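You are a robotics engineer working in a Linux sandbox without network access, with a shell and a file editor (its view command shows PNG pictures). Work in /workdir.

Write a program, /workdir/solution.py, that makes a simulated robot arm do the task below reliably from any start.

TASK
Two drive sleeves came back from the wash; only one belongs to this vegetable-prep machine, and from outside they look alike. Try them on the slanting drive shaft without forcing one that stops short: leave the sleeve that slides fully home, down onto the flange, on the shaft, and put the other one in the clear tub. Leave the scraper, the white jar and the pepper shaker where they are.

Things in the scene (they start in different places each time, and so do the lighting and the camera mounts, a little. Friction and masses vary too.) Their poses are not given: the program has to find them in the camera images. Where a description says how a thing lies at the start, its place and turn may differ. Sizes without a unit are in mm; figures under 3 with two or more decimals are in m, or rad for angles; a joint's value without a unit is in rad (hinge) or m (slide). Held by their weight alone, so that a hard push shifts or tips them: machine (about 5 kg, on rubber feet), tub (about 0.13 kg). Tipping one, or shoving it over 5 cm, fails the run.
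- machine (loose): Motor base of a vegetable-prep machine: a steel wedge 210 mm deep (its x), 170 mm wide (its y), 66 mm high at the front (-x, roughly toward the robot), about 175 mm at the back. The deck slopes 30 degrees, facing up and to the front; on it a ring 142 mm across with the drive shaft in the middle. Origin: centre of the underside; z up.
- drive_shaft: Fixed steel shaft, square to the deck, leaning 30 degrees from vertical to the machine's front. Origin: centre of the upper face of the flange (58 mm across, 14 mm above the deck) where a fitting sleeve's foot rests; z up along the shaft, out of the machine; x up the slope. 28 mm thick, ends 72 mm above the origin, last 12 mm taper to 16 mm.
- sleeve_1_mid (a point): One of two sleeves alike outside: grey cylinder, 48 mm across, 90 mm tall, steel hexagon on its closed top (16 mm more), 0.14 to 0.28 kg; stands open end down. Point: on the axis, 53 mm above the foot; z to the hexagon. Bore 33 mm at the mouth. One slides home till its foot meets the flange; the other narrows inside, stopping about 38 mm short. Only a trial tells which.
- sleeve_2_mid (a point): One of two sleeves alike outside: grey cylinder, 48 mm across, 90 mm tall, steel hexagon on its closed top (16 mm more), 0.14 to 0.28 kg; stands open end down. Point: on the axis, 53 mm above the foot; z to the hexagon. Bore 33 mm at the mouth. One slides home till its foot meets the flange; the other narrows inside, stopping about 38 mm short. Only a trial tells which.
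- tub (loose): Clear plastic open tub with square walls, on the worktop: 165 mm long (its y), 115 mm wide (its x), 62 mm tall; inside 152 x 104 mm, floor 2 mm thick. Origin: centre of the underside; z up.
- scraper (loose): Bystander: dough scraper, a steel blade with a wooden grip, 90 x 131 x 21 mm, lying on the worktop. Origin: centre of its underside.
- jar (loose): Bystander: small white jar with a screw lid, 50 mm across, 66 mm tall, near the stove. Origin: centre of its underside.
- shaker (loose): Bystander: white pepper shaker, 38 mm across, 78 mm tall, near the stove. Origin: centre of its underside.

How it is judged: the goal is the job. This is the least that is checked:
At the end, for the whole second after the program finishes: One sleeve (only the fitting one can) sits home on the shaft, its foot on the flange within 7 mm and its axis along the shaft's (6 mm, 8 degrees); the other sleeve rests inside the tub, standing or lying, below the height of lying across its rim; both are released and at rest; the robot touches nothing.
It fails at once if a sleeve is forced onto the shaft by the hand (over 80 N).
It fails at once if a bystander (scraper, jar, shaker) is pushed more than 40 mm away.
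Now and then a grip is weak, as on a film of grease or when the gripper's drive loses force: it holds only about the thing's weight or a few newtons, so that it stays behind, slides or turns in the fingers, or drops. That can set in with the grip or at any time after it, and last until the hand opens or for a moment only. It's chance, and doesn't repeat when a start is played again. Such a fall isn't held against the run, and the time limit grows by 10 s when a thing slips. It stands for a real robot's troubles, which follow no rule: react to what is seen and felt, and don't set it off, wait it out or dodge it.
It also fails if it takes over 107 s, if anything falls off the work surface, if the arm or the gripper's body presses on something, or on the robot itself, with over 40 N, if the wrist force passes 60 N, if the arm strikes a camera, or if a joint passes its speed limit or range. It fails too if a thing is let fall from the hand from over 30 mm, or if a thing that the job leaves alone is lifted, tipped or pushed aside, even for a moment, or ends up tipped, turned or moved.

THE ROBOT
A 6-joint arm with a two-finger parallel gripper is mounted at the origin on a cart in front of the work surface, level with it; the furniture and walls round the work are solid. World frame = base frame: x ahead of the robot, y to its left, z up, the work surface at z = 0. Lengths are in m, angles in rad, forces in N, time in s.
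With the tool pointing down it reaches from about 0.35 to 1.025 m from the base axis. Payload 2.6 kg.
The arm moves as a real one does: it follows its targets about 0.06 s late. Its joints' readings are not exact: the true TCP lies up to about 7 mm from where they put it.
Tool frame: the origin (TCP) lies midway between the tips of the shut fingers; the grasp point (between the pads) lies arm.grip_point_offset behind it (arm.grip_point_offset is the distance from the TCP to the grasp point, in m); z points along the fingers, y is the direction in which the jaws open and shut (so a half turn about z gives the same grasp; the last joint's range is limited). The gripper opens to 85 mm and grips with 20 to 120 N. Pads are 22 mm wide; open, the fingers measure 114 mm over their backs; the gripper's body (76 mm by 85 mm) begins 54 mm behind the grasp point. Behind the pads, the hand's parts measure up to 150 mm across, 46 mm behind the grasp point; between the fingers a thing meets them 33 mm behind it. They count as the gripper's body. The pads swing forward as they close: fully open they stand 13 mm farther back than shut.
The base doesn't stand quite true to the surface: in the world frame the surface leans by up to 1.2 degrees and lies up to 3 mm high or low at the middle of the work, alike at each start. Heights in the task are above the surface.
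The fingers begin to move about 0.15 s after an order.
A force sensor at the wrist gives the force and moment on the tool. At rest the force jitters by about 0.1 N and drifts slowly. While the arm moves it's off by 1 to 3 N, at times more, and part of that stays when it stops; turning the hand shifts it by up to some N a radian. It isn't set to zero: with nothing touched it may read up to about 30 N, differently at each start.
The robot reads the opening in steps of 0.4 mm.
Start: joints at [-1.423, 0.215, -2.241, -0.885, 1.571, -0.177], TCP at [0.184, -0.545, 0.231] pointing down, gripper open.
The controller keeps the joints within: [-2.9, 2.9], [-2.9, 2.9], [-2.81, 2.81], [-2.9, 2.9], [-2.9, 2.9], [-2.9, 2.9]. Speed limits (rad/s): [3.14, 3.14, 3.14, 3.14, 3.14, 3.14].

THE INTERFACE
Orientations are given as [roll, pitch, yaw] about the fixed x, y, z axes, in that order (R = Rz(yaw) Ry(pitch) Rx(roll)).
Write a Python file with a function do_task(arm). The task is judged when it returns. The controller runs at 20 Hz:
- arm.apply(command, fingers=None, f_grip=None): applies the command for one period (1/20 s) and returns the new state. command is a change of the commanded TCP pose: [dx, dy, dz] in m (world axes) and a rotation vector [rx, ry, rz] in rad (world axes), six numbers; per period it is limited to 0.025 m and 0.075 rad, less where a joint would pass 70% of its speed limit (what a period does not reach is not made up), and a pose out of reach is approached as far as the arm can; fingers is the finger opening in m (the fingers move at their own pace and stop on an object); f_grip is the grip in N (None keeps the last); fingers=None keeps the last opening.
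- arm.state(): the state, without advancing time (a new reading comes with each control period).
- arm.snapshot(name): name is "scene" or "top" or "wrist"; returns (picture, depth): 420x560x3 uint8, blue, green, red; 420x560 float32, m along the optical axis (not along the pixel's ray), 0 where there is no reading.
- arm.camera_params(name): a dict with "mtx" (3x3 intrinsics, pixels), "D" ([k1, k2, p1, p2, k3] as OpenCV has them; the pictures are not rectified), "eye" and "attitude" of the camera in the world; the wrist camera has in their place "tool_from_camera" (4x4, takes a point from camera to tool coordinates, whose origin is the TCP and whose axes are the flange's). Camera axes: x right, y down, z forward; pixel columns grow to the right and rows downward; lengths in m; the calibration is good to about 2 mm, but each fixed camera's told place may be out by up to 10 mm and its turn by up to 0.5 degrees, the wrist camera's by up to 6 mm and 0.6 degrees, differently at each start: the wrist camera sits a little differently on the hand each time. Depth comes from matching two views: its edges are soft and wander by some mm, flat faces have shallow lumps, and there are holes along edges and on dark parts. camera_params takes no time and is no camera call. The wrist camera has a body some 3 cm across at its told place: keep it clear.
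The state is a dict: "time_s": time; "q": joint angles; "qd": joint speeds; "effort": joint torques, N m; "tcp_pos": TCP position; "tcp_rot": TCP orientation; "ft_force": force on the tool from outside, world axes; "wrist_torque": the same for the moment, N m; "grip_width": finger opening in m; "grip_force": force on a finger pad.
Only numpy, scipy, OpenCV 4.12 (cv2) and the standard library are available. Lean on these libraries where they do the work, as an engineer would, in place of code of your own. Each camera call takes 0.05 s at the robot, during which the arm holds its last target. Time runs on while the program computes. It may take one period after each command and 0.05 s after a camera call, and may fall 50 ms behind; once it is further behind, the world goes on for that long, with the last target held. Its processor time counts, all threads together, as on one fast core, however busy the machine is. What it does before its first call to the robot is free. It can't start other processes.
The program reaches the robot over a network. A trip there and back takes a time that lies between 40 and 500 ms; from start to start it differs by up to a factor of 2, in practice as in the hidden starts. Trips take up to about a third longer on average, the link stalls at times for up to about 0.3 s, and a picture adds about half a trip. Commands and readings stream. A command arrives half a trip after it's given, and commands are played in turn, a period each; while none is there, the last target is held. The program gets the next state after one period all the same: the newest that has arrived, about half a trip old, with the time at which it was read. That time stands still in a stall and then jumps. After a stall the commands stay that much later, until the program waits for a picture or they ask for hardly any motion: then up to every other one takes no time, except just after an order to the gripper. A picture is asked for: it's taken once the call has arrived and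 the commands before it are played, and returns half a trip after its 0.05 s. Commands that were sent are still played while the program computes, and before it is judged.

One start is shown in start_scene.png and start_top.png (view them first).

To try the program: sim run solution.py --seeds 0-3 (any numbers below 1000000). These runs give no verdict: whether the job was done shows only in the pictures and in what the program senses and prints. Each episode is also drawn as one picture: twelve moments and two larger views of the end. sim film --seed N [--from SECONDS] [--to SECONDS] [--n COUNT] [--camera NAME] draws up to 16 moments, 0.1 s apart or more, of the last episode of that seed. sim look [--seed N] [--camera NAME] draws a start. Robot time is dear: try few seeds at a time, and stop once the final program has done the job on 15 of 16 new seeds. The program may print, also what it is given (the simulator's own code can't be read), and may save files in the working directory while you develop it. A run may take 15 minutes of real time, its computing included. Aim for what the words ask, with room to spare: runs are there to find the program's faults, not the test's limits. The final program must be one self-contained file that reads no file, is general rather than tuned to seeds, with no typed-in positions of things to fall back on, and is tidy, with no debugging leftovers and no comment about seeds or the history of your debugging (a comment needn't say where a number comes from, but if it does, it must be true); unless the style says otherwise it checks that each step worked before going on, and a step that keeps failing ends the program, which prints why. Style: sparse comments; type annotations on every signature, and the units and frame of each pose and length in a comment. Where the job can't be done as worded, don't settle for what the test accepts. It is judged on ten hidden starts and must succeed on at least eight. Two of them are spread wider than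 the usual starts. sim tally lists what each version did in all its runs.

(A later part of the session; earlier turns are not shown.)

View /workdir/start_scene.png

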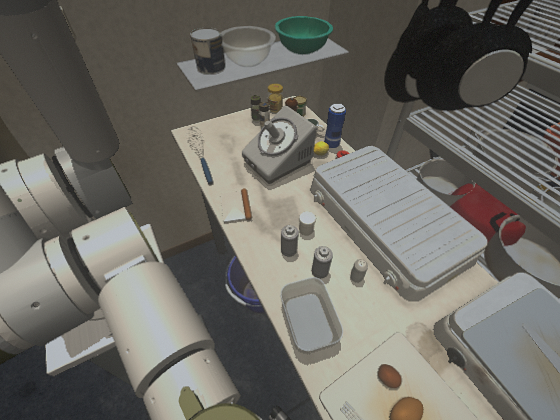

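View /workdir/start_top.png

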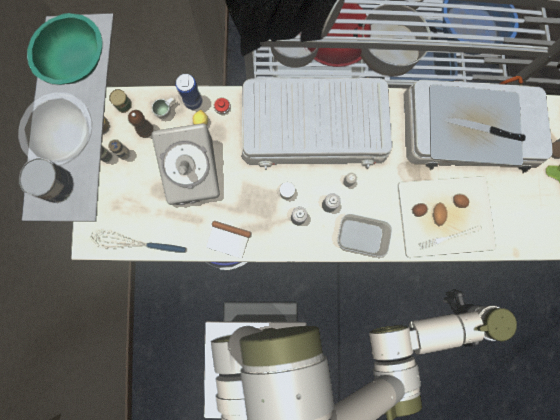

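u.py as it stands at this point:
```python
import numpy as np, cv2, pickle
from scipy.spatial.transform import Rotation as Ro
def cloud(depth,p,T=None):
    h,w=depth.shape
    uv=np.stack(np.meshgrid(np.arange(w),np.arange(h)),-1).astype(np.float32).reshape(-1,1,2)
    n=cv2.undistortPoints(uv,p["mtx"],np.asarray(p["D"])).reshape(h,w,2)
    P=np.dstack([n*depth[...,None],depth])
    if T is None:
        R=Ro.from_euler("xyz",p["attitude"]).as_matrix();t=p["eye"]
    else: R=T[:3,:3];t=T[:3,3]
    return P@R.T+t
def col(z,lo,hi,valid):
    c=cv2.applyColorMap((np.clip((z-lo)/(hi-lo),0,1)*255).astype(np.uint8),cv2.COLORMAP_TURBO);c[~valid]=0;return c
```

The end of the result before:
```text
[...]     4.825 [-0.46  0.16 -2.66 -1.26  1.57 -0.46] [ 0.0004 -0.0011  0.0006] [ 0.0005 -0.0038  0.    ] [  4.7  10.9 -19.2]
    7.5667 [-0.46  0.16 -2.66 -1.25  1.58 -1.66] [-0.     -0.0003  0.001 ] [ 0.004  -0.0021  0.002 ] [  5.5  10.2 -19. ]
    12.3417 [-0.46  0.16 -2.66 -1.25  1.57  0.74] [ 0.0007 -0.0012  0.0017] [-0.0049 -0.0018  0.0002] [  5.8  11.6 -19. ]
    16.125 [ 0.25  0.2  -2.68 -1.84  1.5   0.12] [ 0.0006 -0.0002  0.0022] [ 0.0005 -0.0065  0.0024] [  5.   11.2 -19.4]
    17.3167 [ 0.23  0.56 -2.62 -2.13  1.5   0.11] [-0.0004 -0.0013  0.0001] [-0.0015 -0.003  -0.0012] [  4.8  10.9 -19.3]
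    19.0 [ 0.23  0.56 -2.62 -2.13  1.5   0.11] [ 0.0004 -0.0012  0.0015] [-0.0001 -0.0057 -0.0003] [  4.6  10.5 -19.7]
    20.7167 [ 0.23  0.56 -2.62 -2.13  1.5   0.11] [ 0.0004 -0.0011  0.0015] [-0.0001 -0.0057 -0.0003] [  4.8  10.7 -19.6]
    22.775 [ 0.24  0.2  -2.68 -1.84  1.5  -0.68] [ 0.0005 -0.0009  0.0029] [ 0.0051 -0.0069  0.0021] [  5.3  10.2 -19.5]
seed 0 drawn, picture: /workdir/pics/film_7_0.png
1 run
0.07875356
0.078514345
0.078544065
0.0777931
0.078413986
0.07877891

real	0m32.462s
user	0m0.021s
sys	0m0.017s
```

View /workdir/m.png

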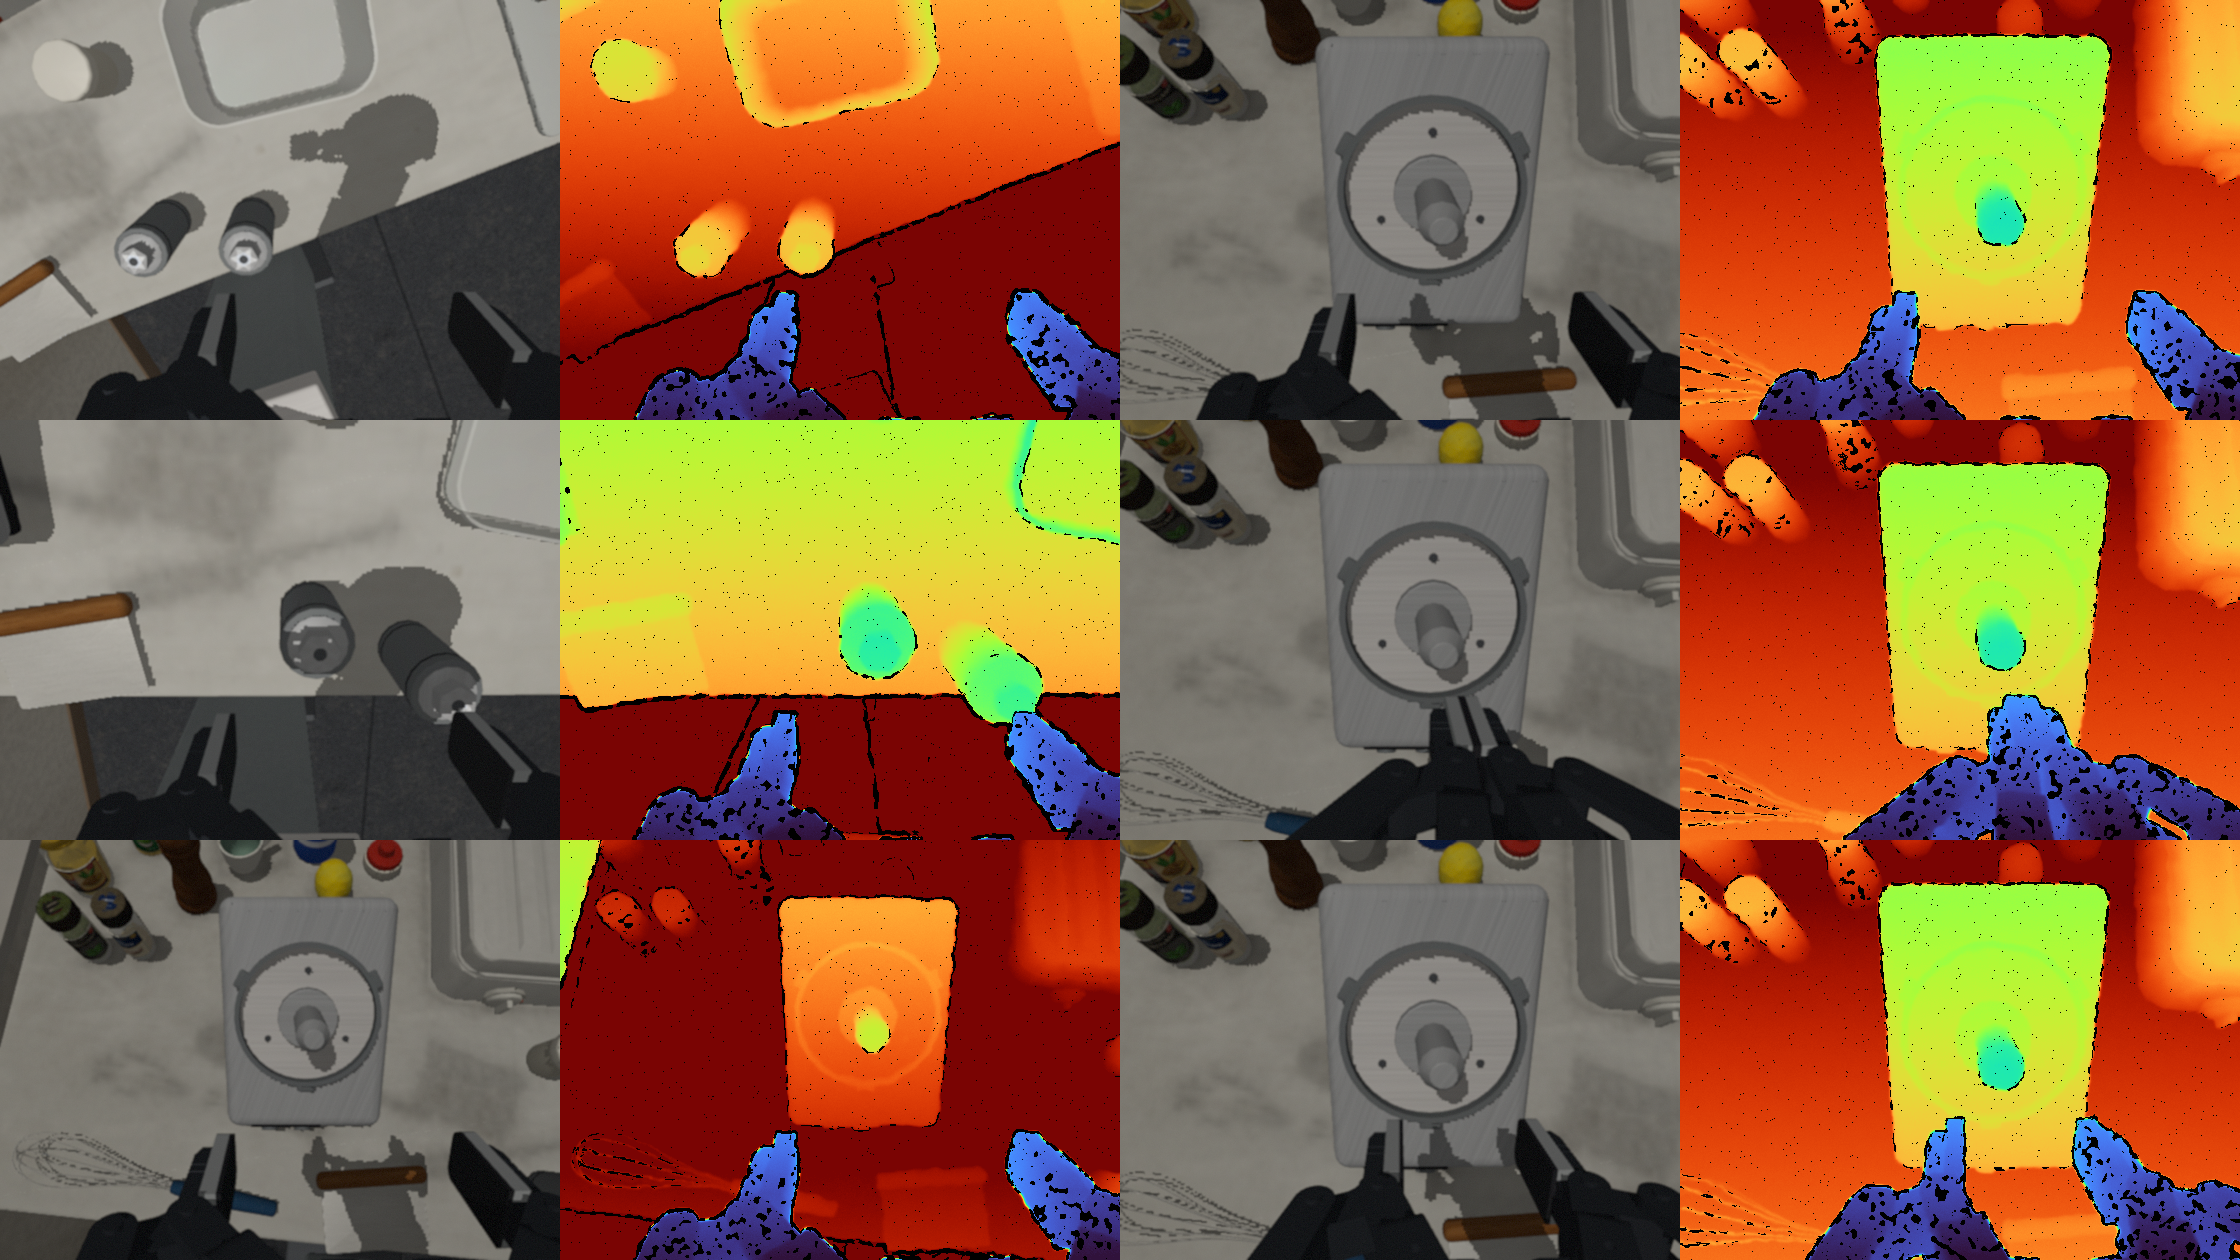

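```bash
cd /workdir; cat > kin.py <<'E'
from u import *
from scipy.optimize import least_squares
import itertools
log,pics,p=pickle.load(open('ex1.pkl','rb'))
Q=np.array([s["q"] for s,_,_ in log])[::4];P=np.array([s["tcp_pos"] for s,_,_ in log])[::4];R=Ro.from_euler("xyz",[s["tcp_rot"] for s,_,_ in log][::4])
best=[]
for sg in itertools.product((1,-1),repeat=5):
  for k5,k6 in itertools.product(range(4),range(4)):
    for kb in range(4):
      a=sg[0]*Q[:,1]+sg[1]*Q[:,2]+sg[2]*Q[:,3]+kb*np.pi/2
      M=Ro.from_euler("ZYZYZ"[:2],np.c_[Q[:,0],a])*Ro.from_euler("ZYZ",np.c_[sg[3]*Q[:,4]+k5*np.pi/2,np.full(len(Q),np.pi/2),sg[4]*Q[:,5]+k6*np.pi/2])
      best.append(((M*R.inv()).magnitude().max(),sg,kb,k5,k6))
best.sort();print(best[:4])
_,sg,kb,k5,k6=best[0]
a=sg[0]*Q[:,1];b=a+sg[1]*Q[:,2];c=b+sg[2]*Q[:,3]
Rz=Ro.from_euler("z",Q[:,0])
cols=[np.tile(e,(len(Q),1)) for e in np.eye(3)[2:]]+[Rz.apply([0,1,0])]
for t in (a,b,c):
    for e in ([1,0,0],[0,0,1]): cols.append((Rz*Ro.from_euler("y",t)).apply(e))
cols.append(R.apply([0,0,1]))
A=np.stack([c.ravel() for c in cols],1);x=np.linalg.lstsq(A,P.ravel())[0];print(x.round(4),abs(A@x-P.ravel()).max())
T=np.array([s["time_s"] for s,_,_ in log]);print(np.round(np.diff(T)[:120],3))
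E
python3 kin.py
```

View /workdir/pics/film_7_0.png

```text
[(np.float64(4.731816690869197e-13), (1, -1, 1, -1, 1), 2, 3, 0), (np.float64(4.732345976983176e-13), (1, -1, 1, 1, 1), 0, 3, 2), (np.float64(0.14593201659688473), (1, -1, 1, 1, 1), 2, 1, 0), (np.float64(0.14593201659688484), (1, -1, 1, -1, 1), 0, 1, 2)]
[ 0.3252  0.1015 -0.      0.4438 -0.      0.374   0.      0.2344  0.2381] 5.273559366969494e-16
[0.    0.    0.05  0.517 0.067 0.05  0.033 0.05  0.075 0.042 0.05  0.033
 0.042 0.042 0.042 0.1   0.042 0.05  0.058 0.05  0.025 0.05  0.033 0.05
 0.075 0.042 0.033 0.05  0.092 0.008 0.05  0.05  0.05  0.075 0.067 0.05
 0.05  0.042 0.017 0.05  0.075 0.058 0.05  0.033 0.05  0.075 0.525 0.033
 0.025 0.05  0.1   0.017 0.05  0.075 0.033 0.017 0.05  0.1   0.067 0.033
 0.025 0.05  0.092 0.042 0.05  0.025 0.05  0.067 0.058 0.5   0.008 0.05
 0.1   0.05  0.05  0.033 0.05  0.067 0.05  0.05  0.033 0.05  0.058 0.05
 0.05  0.05  0.017 0.05  0.083 0.058 0.05  0.042 0.05  0.05  0.058 0.05
 0.05  0.05  0.008 0.042 0.083 0.05  0.067 0.05  0.05  0.042 0.05  0.033
 0.05  0.05  0.05  0.025 0.05  0.083 0.067 0.483 0.05  0.05  0.05  0.033]
```

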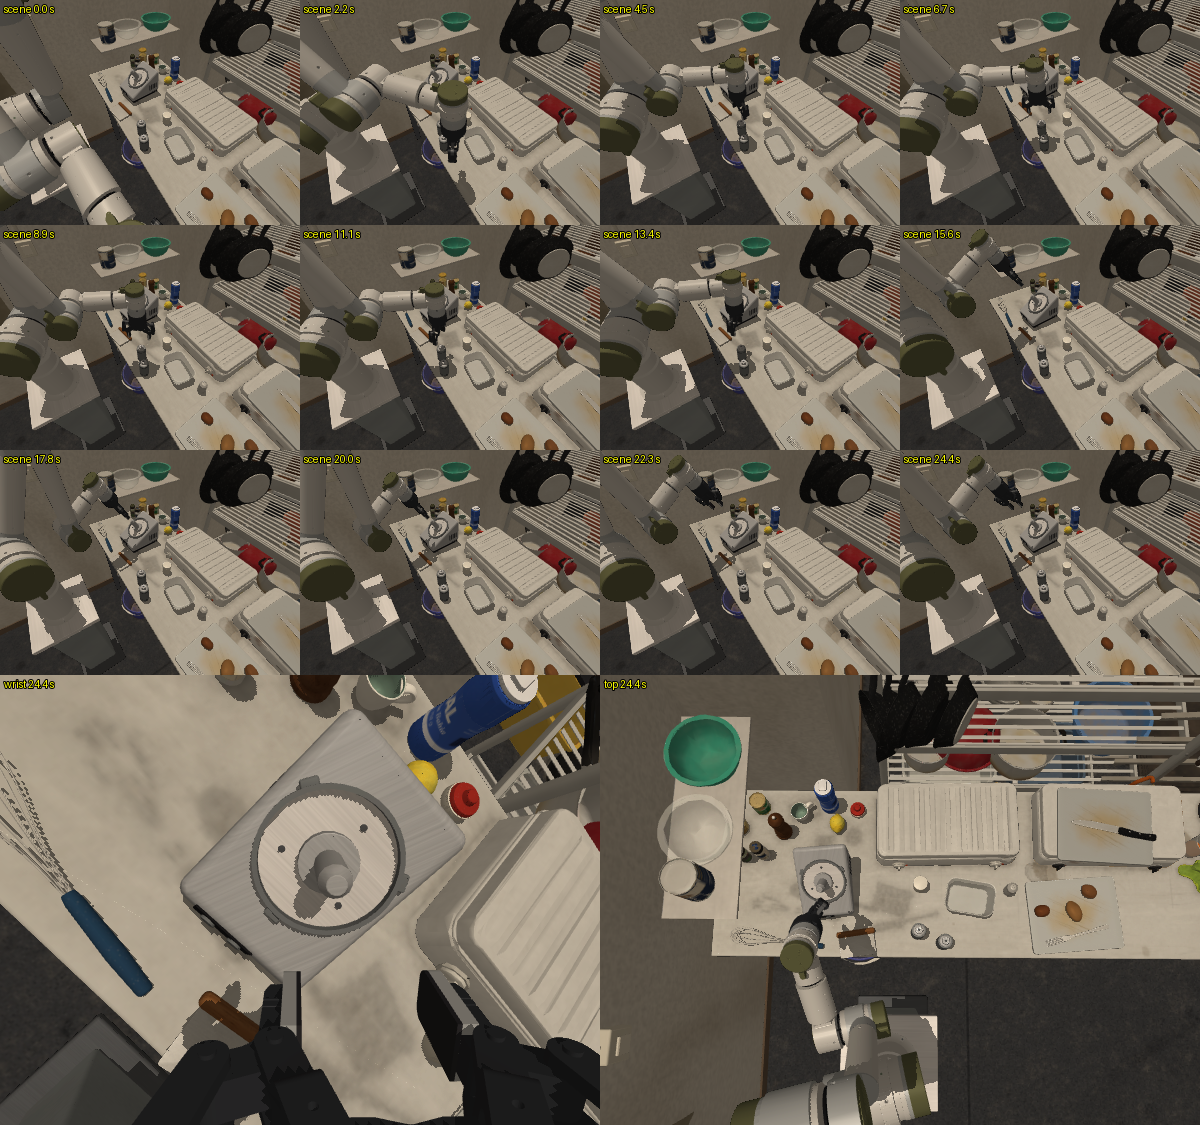

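```bash
cd /workdir; cat > f1.py <<'E'
from u import *
from scipy.optimize import least_squares
log,pics,p=pickle.load(open('ex1.pkl','rb'))
def TT(s):
    T=np.eye(4);T[:3,:3]=Ro.from_euler("xyz",s["tcp_rot"]).as_matrix();T[:3,3]=s["tcp_pos"];return T
rows=[]
for i in (5,6,7,9):
    (im,dep),s=pics[i];T=TT(s)@p["tool_from_camera"];P=cloud(dep,p,T);Q=P[dep>.16]
    o=np.array([.575,.215,.125]);n=np.array([-.5,-.05,.866])
    for th in (.02,.008,.003,.002):
        d=Q-o;h=d@n;r=np.linalg.norm(d-h[:,None]*n,axis=1);m=(abs(h)<th)&(r>.075)&(r<.11)
        c=Q[m].mean(0);n=np.linalg.svd(Q[m]-c,full_matrices=False)[2][2];n*=np.sign(n[2]);o=o-n*((o-c)@n)
    d=Q-o;h=d@n;r=np.linalg.norm(d-h[:,None]*n,axis=1)
    tip=Q[(h>.078)&(r<.04)].mean(0);o=tip-n*((tip-o)@n)
    print(i,o.round(4),n.round(4),np.degrees(np.arccos(n[2])),h[m].std())
    ey=np.cross(n,[1,0,0]);ey/=np.linalg.norm(ey);ex=np.cross(ey,n)
    L=(Q-o)@np.c_[ex,ey,n];r=np.hypot(L[:,0],L[:,1])
    a=np.zeros((500,500,3),np.uint8);u=(r*5000).astype(int);v=(470-L[:,2]*5000).astype(int);m=(u<500)&(v>=0)&(v<500)
    for k in range(10): a[470-50*k]=60;a[:,50*k]=60
    a[v[m],u[m]]=col(np.arctan2(L[m,1:2],L[m,:1]),-3.2,3.2,np.ones((m.sum(),1),bool))[:,0]
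    g=(np.arange(500)-250)/2500;G=o+g[::-1,None,None]*ex+g[None,::-1,None]*ey+.003*n
    C=(G-T[:3,3])@T[:3,:3];uv=cv2.projectPoints(C.reshape(-1,3),np.zeros(3),np.zeros(3),p["mtx"],p["D"])[0].reshape(500,500,2).astype(np.float32)
    b=cv2.remap(im,uv,None,cv2.INTER_LINEAR);H=col(cv2.remap(((P-o)@n).astype(np.float32),uv,None,0),-.003,.017,np.ones((500,500),bool))
    for z in (b,H): cv2.circle(z,(250,250),int(.071*2500),(0,0,255))
    rows.append(np.vstack([a,b,H]))
cv2.imwrite('m.png',np.hstack(rows))
E
python3 f1.py; for s in $(seq 10 33); do sim look --seed $s --camera top; done | awk '{print $2}' > looks.txt; python3 -c "
import cv2,numpy as np
im=[cv2.imread(l.strip())[70:280,80:460] for l in open('looks.txt')]
cv2.imwrite('m2.png',np.vstack([np.hstack(im[i:i+4]) for i in range(0,24,4)]))"
```

View /workdir/m.png

View /workdir/m2.png

```text
5 [0.5807 0.2159 0.122 ] [-0.4889 -0.0505  0.8709] 29.437839564011774 0.0008377961104124061
6 [0.5843 0.2171 0.1261] [-0.4951 -0.0545  0.8671] 29.8745661445437 0.000776124772440631
7 [0.5819 0.216  0.1229] [-0.4916 -0.0521  0.8693] 29.626490338391154 0.0007971302198309209
9 [0.5794 0.2147 0.1217] [-0.4858 -0.0484  0.8727] 29.223498655708603 0.0008257032992720404
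```

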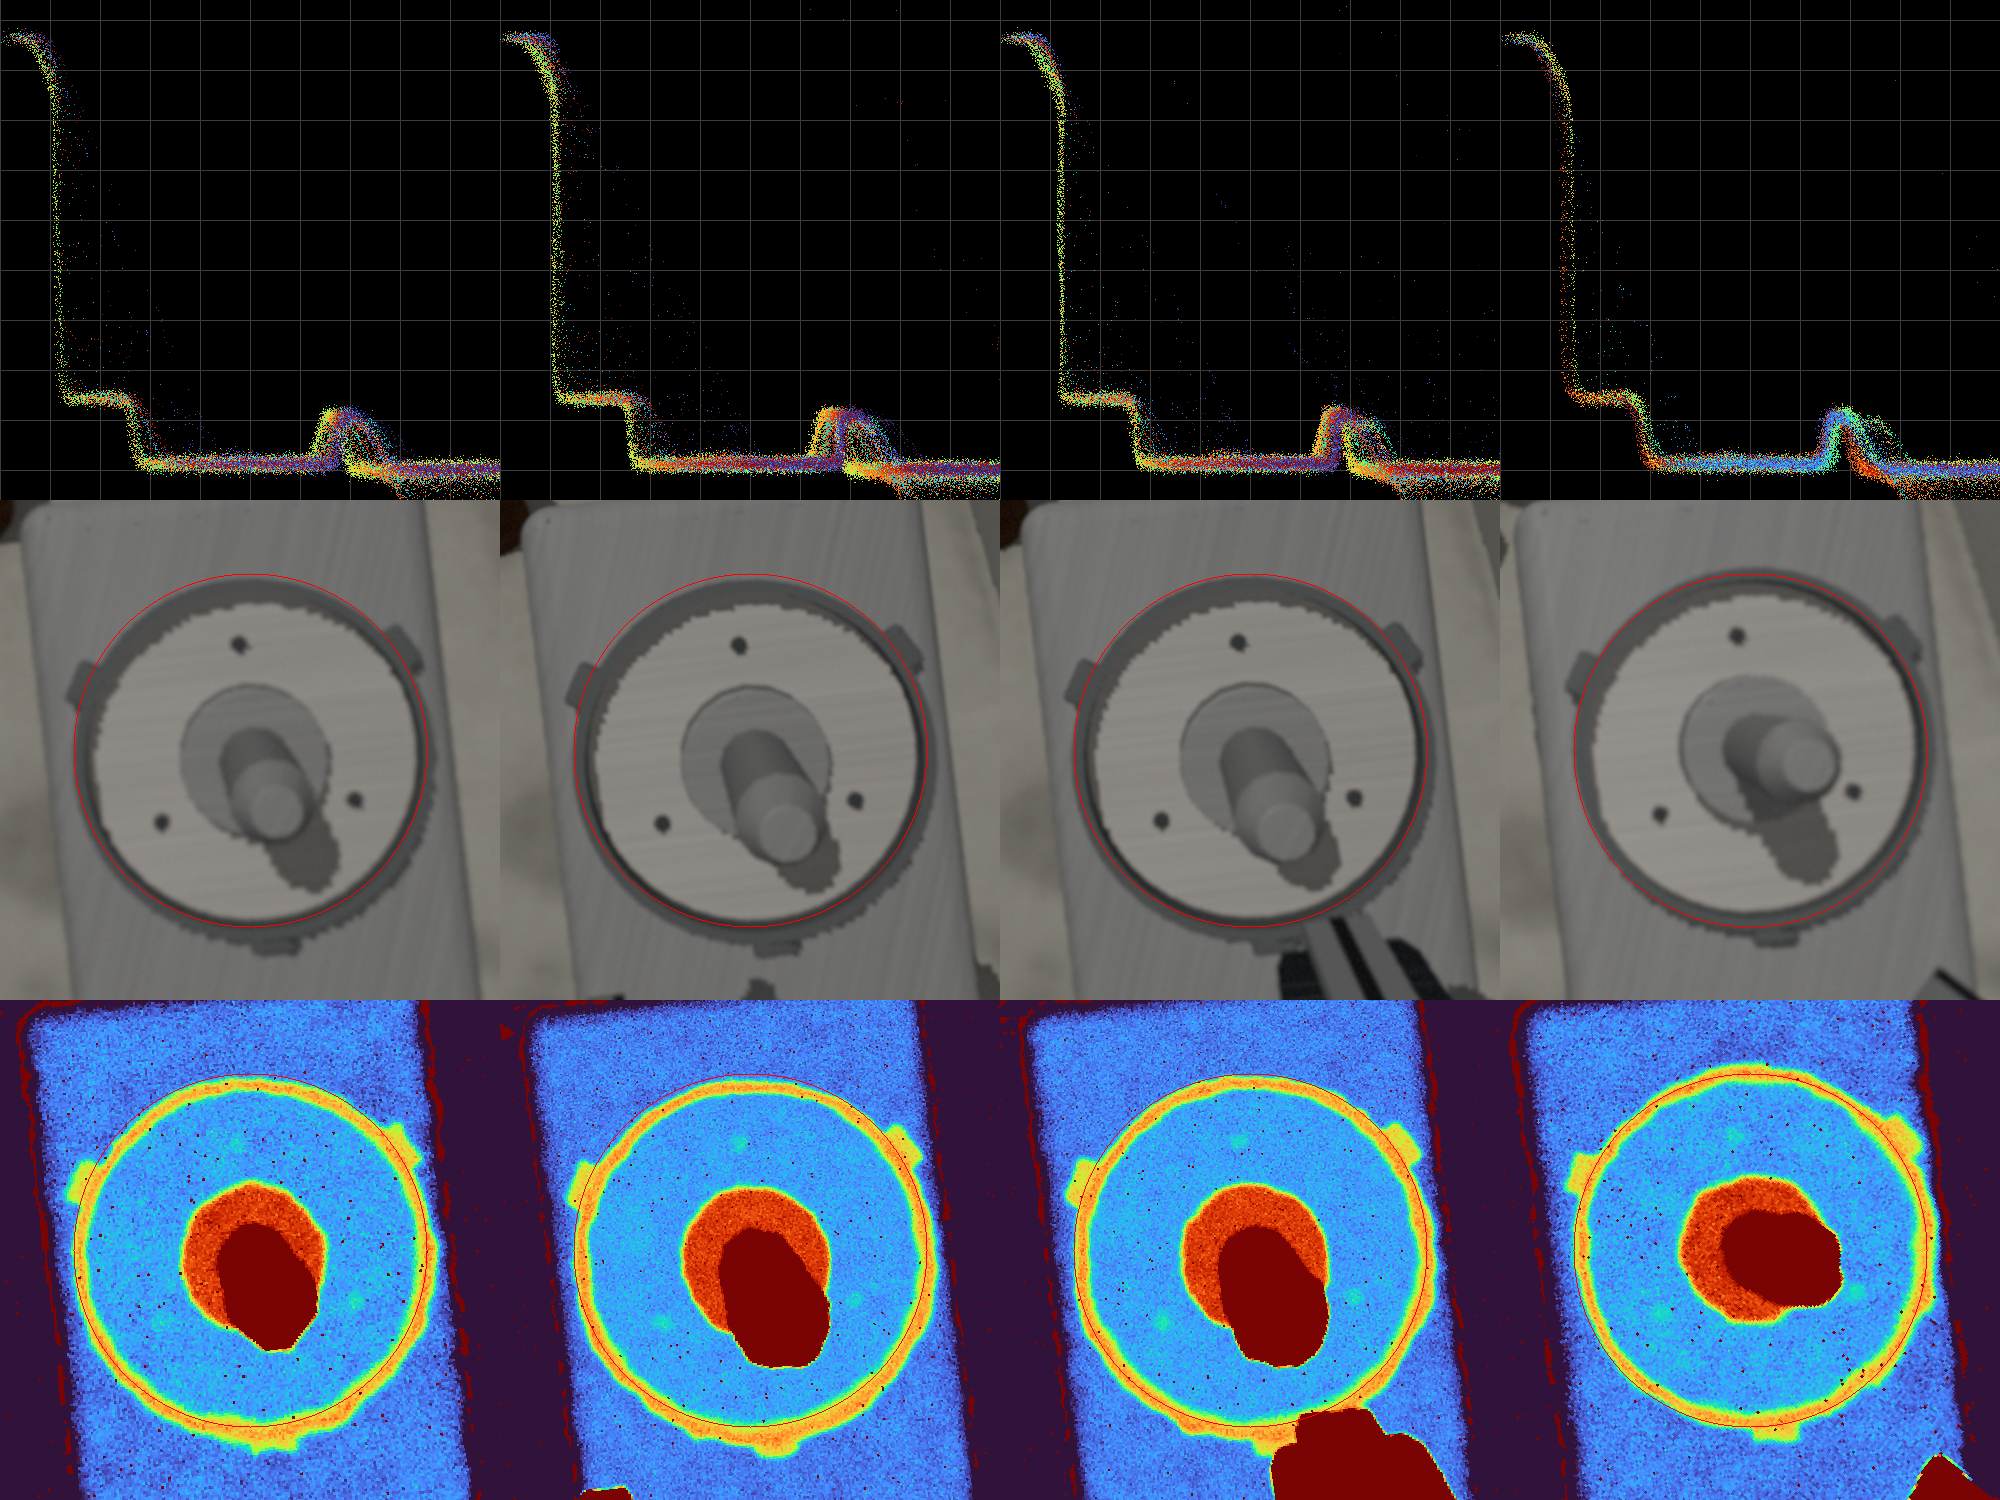

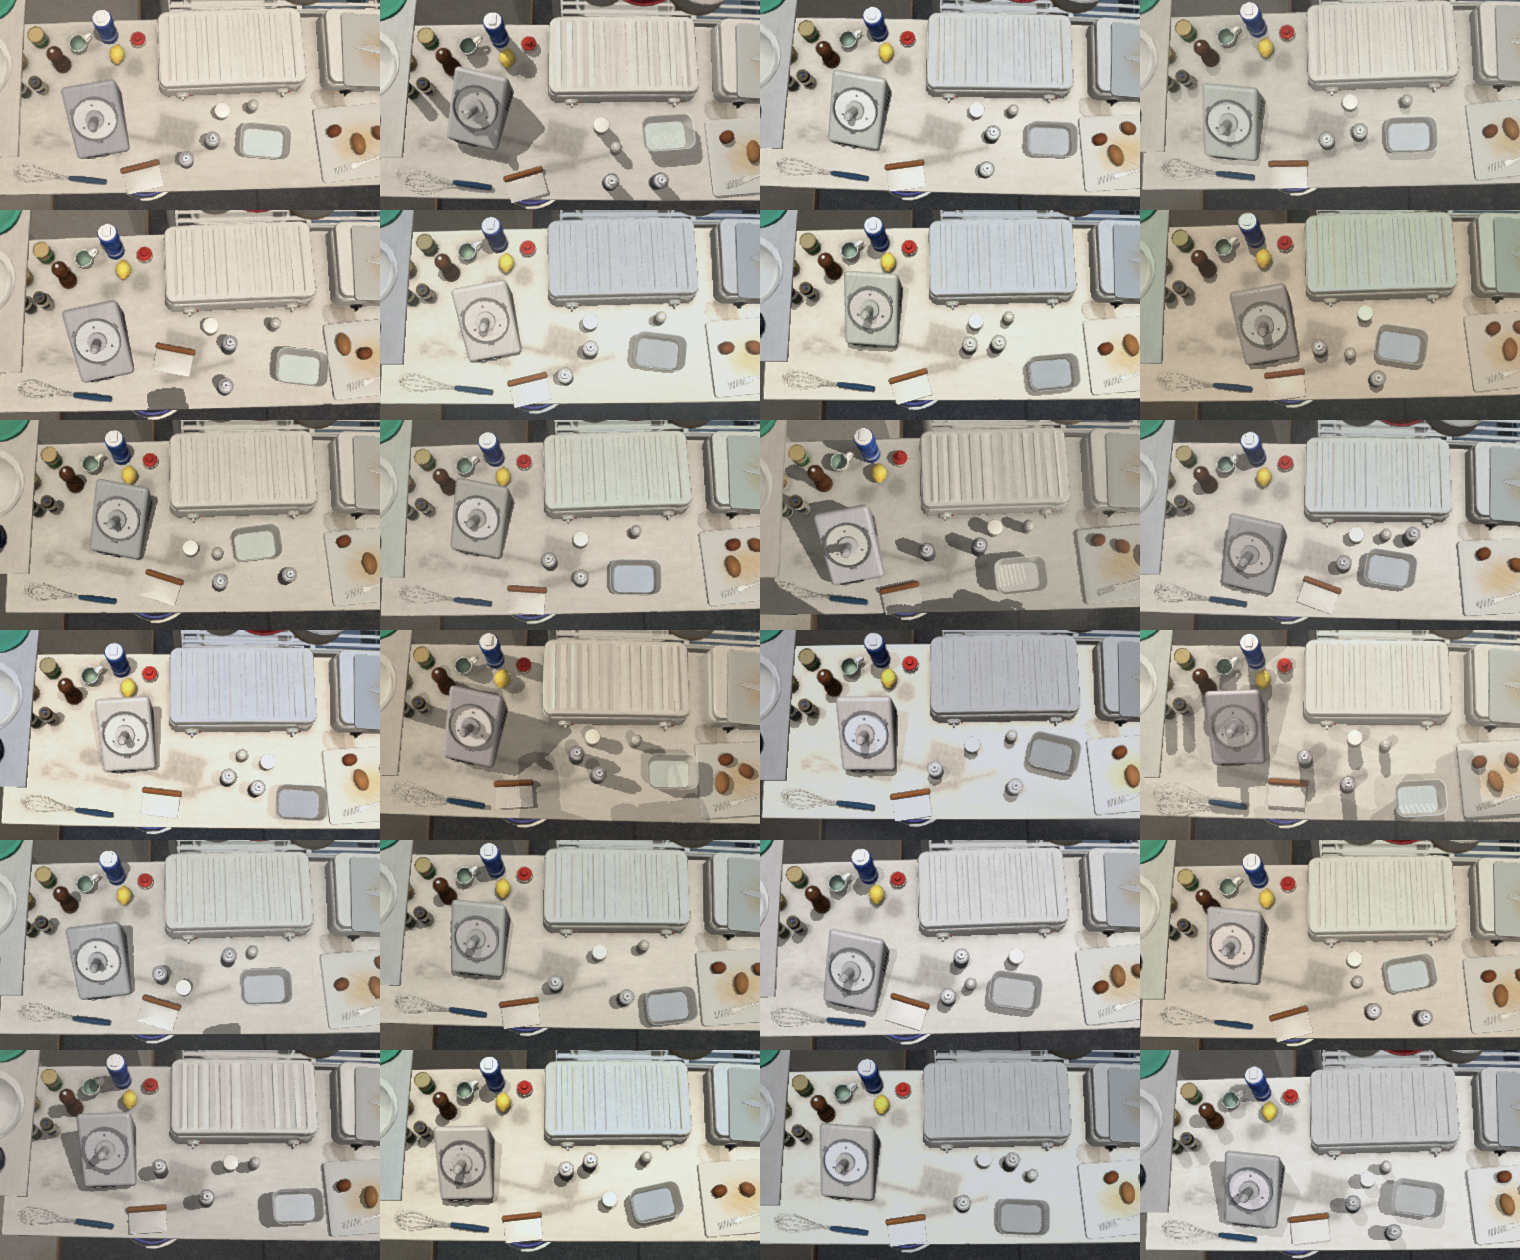

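```bash
cd /workdir; python3 -c "
from u import *
log,pics,p=pickle.load(open('ex1.pkl','rb'))
np.set_printoptions(suppress=True,linewidth=200,precision=2)
for s,c,R in log:
    if 15.<s['time_s']<20.3: print('%.3f'%s['time_s'],c*1000,(s['tcp_pos']-c)*1000,(Ro.from_euler('xyz',s['tcp_rot'])*Ro.from_matrix(R).inv()).as_rotvec()*1000,s['ft_force'],'%.4f'%s['grip_width'],np.abs(s['qd']).max().round(3))
"
```

```text
15.025 [463.84 138.43 305.54] [  -8.56 -106.04   -0.33] [-16.86 256.86 -47.59] [  4.51   9.59 -20.58] 0.0854 1.065
15.092 [465.18 151.86 306.07] [  -7.8  -103.04    2.52] [-17.33 243.35 -45.81] [  3.94  11.72 -17.86] 0.0854 1.333
15.142 [466.44 164.37 306.57] [  -7.48 -102.29    3.42] [-17.31 239.35 -45.59] [  3.85  10.72 -18.6 ] 0.0854 1.465
15.192 [467.57 175.68 307.03] [ -7.36 -99.38   3.65] [-16.65 232.32 -43.99] [  5.96  10.98 -18.29] 0.0854 1.616
15.217 [468.55 185.54 307.42] [  -7.63 -101.79    3.66] [-16.17 238.83 -44.9 ] [  5.2   10.79 -19.62] 0.0854 1.676
15.242 [469.36 193.66 307.75] [  -7.67 -102.29    3.76] [-14.9  240.73 -44.75] [  5.57  11.4  -19.65] 0.0854 1.746
15.292 [469.98 199.79 307.99] [ -6.81 -92.73   4.21] [-10.   219.03 -38.88] [  4.87  11.84 -19.48] 0.0854 1.827
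15.375 [470.36 203.67 308.15] [ -4.79 -72.39   4.85] [ -7.08 168.35 -28.79] [  5.54   9.94 -18.4 ] 0.0854 1.869
15.442 [470.5  205.02 308.2 ] [ -3.12 -55.31   4.99] [ -4.5  126.78 -20.32] [  5.25  11.26 -18.38] 0.0854 1.78
15.483 [470.5  205.02 308.2 ] [ -2.04 -44.58   4.94] [ -2.98 100.8  -15.06] [  4.34  11.25 -18.02] 0.0854 1.678
15.508 [470.5  205.02 308.2 ] [ -1.44 -38.5    4.81] [ -2.19  86.34 -12.1 ] [  5.03  11.07 -19.27] 0.0854 1.604
15.558 [470.5  205.02 308.2 ] [ -0.31 -27.27   4.5 ] [-0.71 59.78 -6.58] [  5.2   10.45 -19.33] 0.0854 1.402
15.633 [470.5  205.02 308.2 ] [  1.09 -13.31   3.91] [ 0.99 27.1   0.33] [  5.17  11.33 -19.05] 0.0854 1.034
16.125 [470.5  205.02 308.2 ] [ 0.55 -0.15  2.22] [ 0.49 -6.48  2.38] [  5.04  11.17 -19.39] 0.0854 0.009
16.175 [471.61 205.13 306.26] [-0.66 -0.33  4.19] [ 0.48 -6.65  2.13] [  4.98  11.11 -19.07] 0.0854 0.006
16.225 [474.64 205.43 300.99] [-3.79 -0.73  9.33] [ 0.32 -6.43  1.85] [  5.13  11.02 -19.29] 0.0854 0.005
16.275 [479.1  205.88 293.24] [-8.33 -1.21 17.09] [ 0.3  -6.46  1.73] [  5.01  11.04 -18.98] 0.0854 0.004
16.317 [484.51 206.42 283.81] [-13.79  -1.79  26.5 ] [ 0.27 -6.48  1.61] [  4.85  11.1  -18.99] 0.0854 0.004
16.358 [490.4  207.01 273.56] [-19.72  -2.42  36.71] [ 0.21 -6.4   1.49] [  4.9   10.98 -19.  ] 0.0854 0.003
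16.383 [496.29 207.6  263.31] [-25.63  -3.02  46.95] [ 0.19 -6.39  1.44] [  4.71  10.97 -18.98] 0.0854 0.002
16.400 [501.7  208.15 253.88] [-31.06  -3.57  56.38] [ 0.2  -6.41  1.42] [  4.67  10.93 -19.03] 0.0854 0.003
16.492 [506.16 208.59 246.13] [-35.43  -3.92  64.38] [ 0.43 -7.76  1.49] [  4.71  10.81 -19.03] 0.0854 0.147
16.567 [509.19 208.9  240.86] [-36.53  -3.54  67.99] [  1.99 -13.62   1.89] [  3.96  11.3  -16.62] 0.0854 0.527
16.617 [510.3  209.01 238.92] [-35.13  -3.74  63.01] [  1.5  -11.91   0.51] [  3.6   10.13 -18.34] 0.0854 0.832
16.675 [510.3  209.01 238.92] [-29.94  -3.66  51.49] [ 0.57 -8.1  -1.76] [  4.08  11.57 -17.85] 0.0854 1.043
16.725 [510.3  209.01 238.92] [-24.07  -3.53  40.43] [-0.1  -5.6  -4.18] [  4.89  12.01 -18.71] 0.0854 1.106
16.775 [510.3  209.01 238.92] [-18.06  -3.35  28.69] [-1.77 -2.57 -5.  ] [  4.48  11.11 -18.76] 0.0854 1.061
16.808 [510.3  209.01 238.92] [-14.22  -3.28  21.05] [-2.89 -0.47 -5.54] [  5.76  11.17 -18.99] 0.0854 0.983
17.317 [510.3  209.01 238.92] [-0.39 -1.25  0.11] [-1.47 -3.03 -1.24] [  4.84  10.87 -19.31] 0.0854 0.017
17.358 [510.3  209.01 238.92] [-0.27 -1.17  0.5 ] [-1.22 -3.79 -0.98] [  4.77  10.55 -19.33] 0.0854 0.019
17.408 [510.3  209.01 238.92] [-0.1  -1.16  0.75] [-0.73 -4.22 -0.85] [  5.16  10.44 -19.59] 0.0854 0.006
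17.458 [510.3  209.01 238.92] [-0.01 -1.13  0.98] [-0.58 -4.69 -0.7 ] [  4.82  10.45 -19.53] 0.0854 0.007
17.517 [510.3  209.01 238.92] [ 0.1  -1.16  1.16] [-0.46 -5.05 -0.67] [  4.83  10.34 -19.7 ] 0.0854 0.003
17.567 [510.3  209.01 238.92] [ 0.17 -1.17  1.25] [-0.37 -5.24 -0.64] [  4.75  10.52 -20.05] 0.0854 0.003
17.617 [510.3  209.01 238.92] [ 0.21 -1.17  1.33] [-0.3  -5.41 -0.58] [  4.76  10.42 -19.89] 0.0854 0.003
17.667 [510.3  209.01 238.92] [ 0.26 -1.18  1.37] [-0.26 -5.5  -0.56] [  4.56  10.3  -19.81] 0.0854 0.001
17.717 [510.3  209.01 238.92] [ 0.28 -1.18  1.41] [-0.22 -5.56 -0.54] [  4.45  10.68 -19.86] 0.0854 0.001
17.767 [510.3  209.01 238.92] [ 0.3  -1.18  1.43] [-0.2  -5.63 -0.5 ] [  4.54  10.52 -19.86] 0.0821 0.004
17.792 [510.3  209.01 238.92] [ 0.31 -1.18  1.44] [-0.19 -5.64 -0.48] [  4.54  10.55 -19.8 ] 0.0788 0.002
17.842 [510.3  209.01 238.92] [ 0.31 -1.18  1.44] [-0.18 -5.64 -0.47] [  4.59  10.7  -19.78] 0.0721 0.001
17.917 [510.3  209.01 238.92] [ 0.33 -1.17  1.46] [-0.15 -5.69 -0.42] [  4.57  10.66 -19.75] 0.0615 0.001
17.942 [510.3  209.01 238.92] [ 0.33 -1.17  1.46] [-0.15 -5.69 -0.43] [  4.61  10.59 -19.79] 0.0578 0.001
17.967 [510.3  209.01 238.92] [ 0.33 -1.17  1.46] [-0.13 -5.68 -0.42] [  4.59  10.56 -19.78] 0.0541 0.001
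18.017 [510.3  209.01 238.92] [ 0.34 -1.16  1.47] [-0.13 -5.71 -0.39] [  4.54  10.66 -19.84] 0.0464 0.001
18.075 [510.3  209.01 238.92] [ 0.34 -1.16  1.48] [-0.13 -5.72 -0.37] [  4.73  10.65 -19.68] 0.0375 0.0
18.167 [510.3  209.01 238.92] [ 0.35 -1.16  1.47] [-0.12 -5.71 -0.36] [  4.72  10.74 -19.73] 0.0228 0.001
18.217 [510.3  209.01 238.92] [ 0.35 -1.16  1.48] [-0.12 -5.72 -0.35] [  4.74  10.59 -19.74] 0.0147 0.001
18.267 [510.3  209.01 238.92] [ 0.35 -1.15  1.48] [-0.11 -5.72 -0.34] [  4.69  10.71 -19.82] 0.0070 0.001
18.308 [510.3  209.01 238.92] [ 0.35 -1.15  1.47] [-0.11 -5.71 -0.34] [  4.66  10.51 -19.62] 0.0011 0.001
18.358 [510.3  209.01 238.92] [ 0.35 -1.15  1.48] [-0.12 -5.72 -0.33] [  4.7   10.65 -19.7 ] 0.0000 0.001
18.375 [510.3  209.01 238.92] [ 0.35 -1.15  1.48] [-0.12 -5.72 -0.33] [  4.62  10.68 -19.7 ] 0.0000 0.0
18.375 [510.3  209.01 238.92] [ 0.35 -1.15  1.48] [-0.12 -5.72 -0.33] [  4.62  10.68 -19.7 ] 0.0000 0.0
18.517 [510.3  209.01 238.92] [ 0.35 -1.16  1.48] [-0.12 -5.73 -0.34] [  4.74  10.57 -19.7 ] 0.0000 0.0
19.000 [510.3  209.01 238.92] [ 0.35 -1.15  1.48] [-0.12 -5.73 -0.33] [  4.63  10.46 -19.7 ] 0.0000 0.001
19.050 [510.3  209.01 238.92] [ 0.35 -1.15  1.49] [-0.1  -5.74 -0.32] [  4.8   10.54 -19.71] 0.0000 0.001
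19.100 [510.3  209.01 238.92] [ 0.35 -1.15  1.48] [-0.11 -5.73 -0.33] [  4.78  10.6  -19.73] 0.0000 0.001
19.150 [510.3  209.01 238.92] [ 0.35 -1.15  1.48] [-0.11 -5.73 -0.32] [  4.83  10.6  -19.74] 0.0000 0.001
19.217 [510.3  209.01 238.92] [ 0.35 -1.15  1.48] [-0.11 -5.73 -0.32] [  4.75  10.69 -19.76] 0.0000 0.0
19.275 [510.3  209.01 238.92] [ 0.35 -1.15  1.48] [-0.11 -5.72 -0.33] [  4.66  10.62 -19.69] 0.0000 0.0
19.325 [510.3  209.01 238.92] [ 0.35 -1.15  1.48] [-0.11 -5.73 -0.32] [  4.72  10.71 -19.8 ] 0.0000 0.001
19.367 [510.3  209.01 238.92] [ 0.35 -1.15  1.49] [-0.11 -5.74 -0.32] [  4.62  10.59 -19.73] 0.0000 0.001
19.417 [510.3  209.01 238.92] [ 0.35 -1.15  1.48] [-0.1  -5.74 -0.33] [  4.7   10.55 -19.62] 0.0000 0.001
19.483 [510.3  209.01 238.92] [ 0.35 -1.15  1.48] [-0.11 -5.74 -0.33] [  4.67  10.68 -19.91] 0.0037 0.001
19.525 [510.3  209.01 238.92] [ 0.35 -1.15  1.48] [-0.12 -5.73 -0.32] [  4.78  10.5  -19.72] 0.0096 0.001
19.575 [510.3  209.01 238.92] [ 0.35 -1.15  1.48] [-0.11 -5.73 -0.33] [  4.77  10.67 -19.72] 0.0169 0.0
19.617 [510.3  209.01 238.92] [ 0.35 -1.15  1.48] [-0.1  -5.73 -0.32] [  4.72  10.64 -19.6 ] 0.0232 0.001
19.667 [510.3  209.01 238.92] [ 0.35 -1.15  1.48] [-0.12 -5.73 -0.33] [  4.59  10.72 -19.68] 0.0309 0.001
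19.725 [510.3  209.01 238.92] [ 0.35 -1.16  1.48] [-0.11 -5.73 -0.33] [  4.69  10.64 -19.62] 0.0394 0.001
19.775 [510.3  209.01 238.92] [ 0.35 -1.15  1.48] [-0.11 -5.73 -0.32] [  4.6   10.63 -19.61] 0.0467 0.002
19.833 [510.3  209.01 238.92] [ 0.35 -1.15  1.48] [-0.11 -5.73 -0.32] [  4.72  10.67 -19.65] 0.0478 0.001
19.875 [510.3  209.01 238.92] [ 0.35 -1.15  1.47] [-0.12 -5.71 -0.33] [  4.6   10.58 -19.69] 0.0478 0.0
19.917 [510.3  209.01 238.92] [ 0.35 -1.15  1.48] [-0.11 -5.73 -0.33] [  4.78  10.59 -19.68] 0.0478 0.0
19.967 [510.3  209.01 238.92] [ 0.35 -1.15  1.48] [-0.11 -5.73 -0.33] [  4.81  10.56 -19.57] 0.0478 0.0
20.000 [510.3  209.01 238.92] [ 0.35 -1.15  1.48] [-0.12 -5.72 -0.33] [  4.76  10.66 -19.63] 0.0478 0.001
20.050 [510.3  209.01 238.92] [ 0.35 -1.16  1.48] [-0.12 -5.74 -0.34] [  4.66  10.63 -19.72] 0.0478 0.001
20.100 [510.3  209.01 238.92] [ 0.35 -1.15  1.48] [-0.11 -5.73 -0.32] [  4.66  10.66 -19.58] 0.0478 0.001
20.142 [510.3  209.01 238.92] [ 0.36 -1.15  1.48] [-0.11 -5.74 -0.33] [  4.7   10.58 -19.6 ] 0.0478 0.001
20.192 [510.3  209.01 238.92] [ 0.35 -1.16  1.48] [-0.11 -5.73 -0.34] [  4.82  10.68 -19.59] 0.0478 0.001
```

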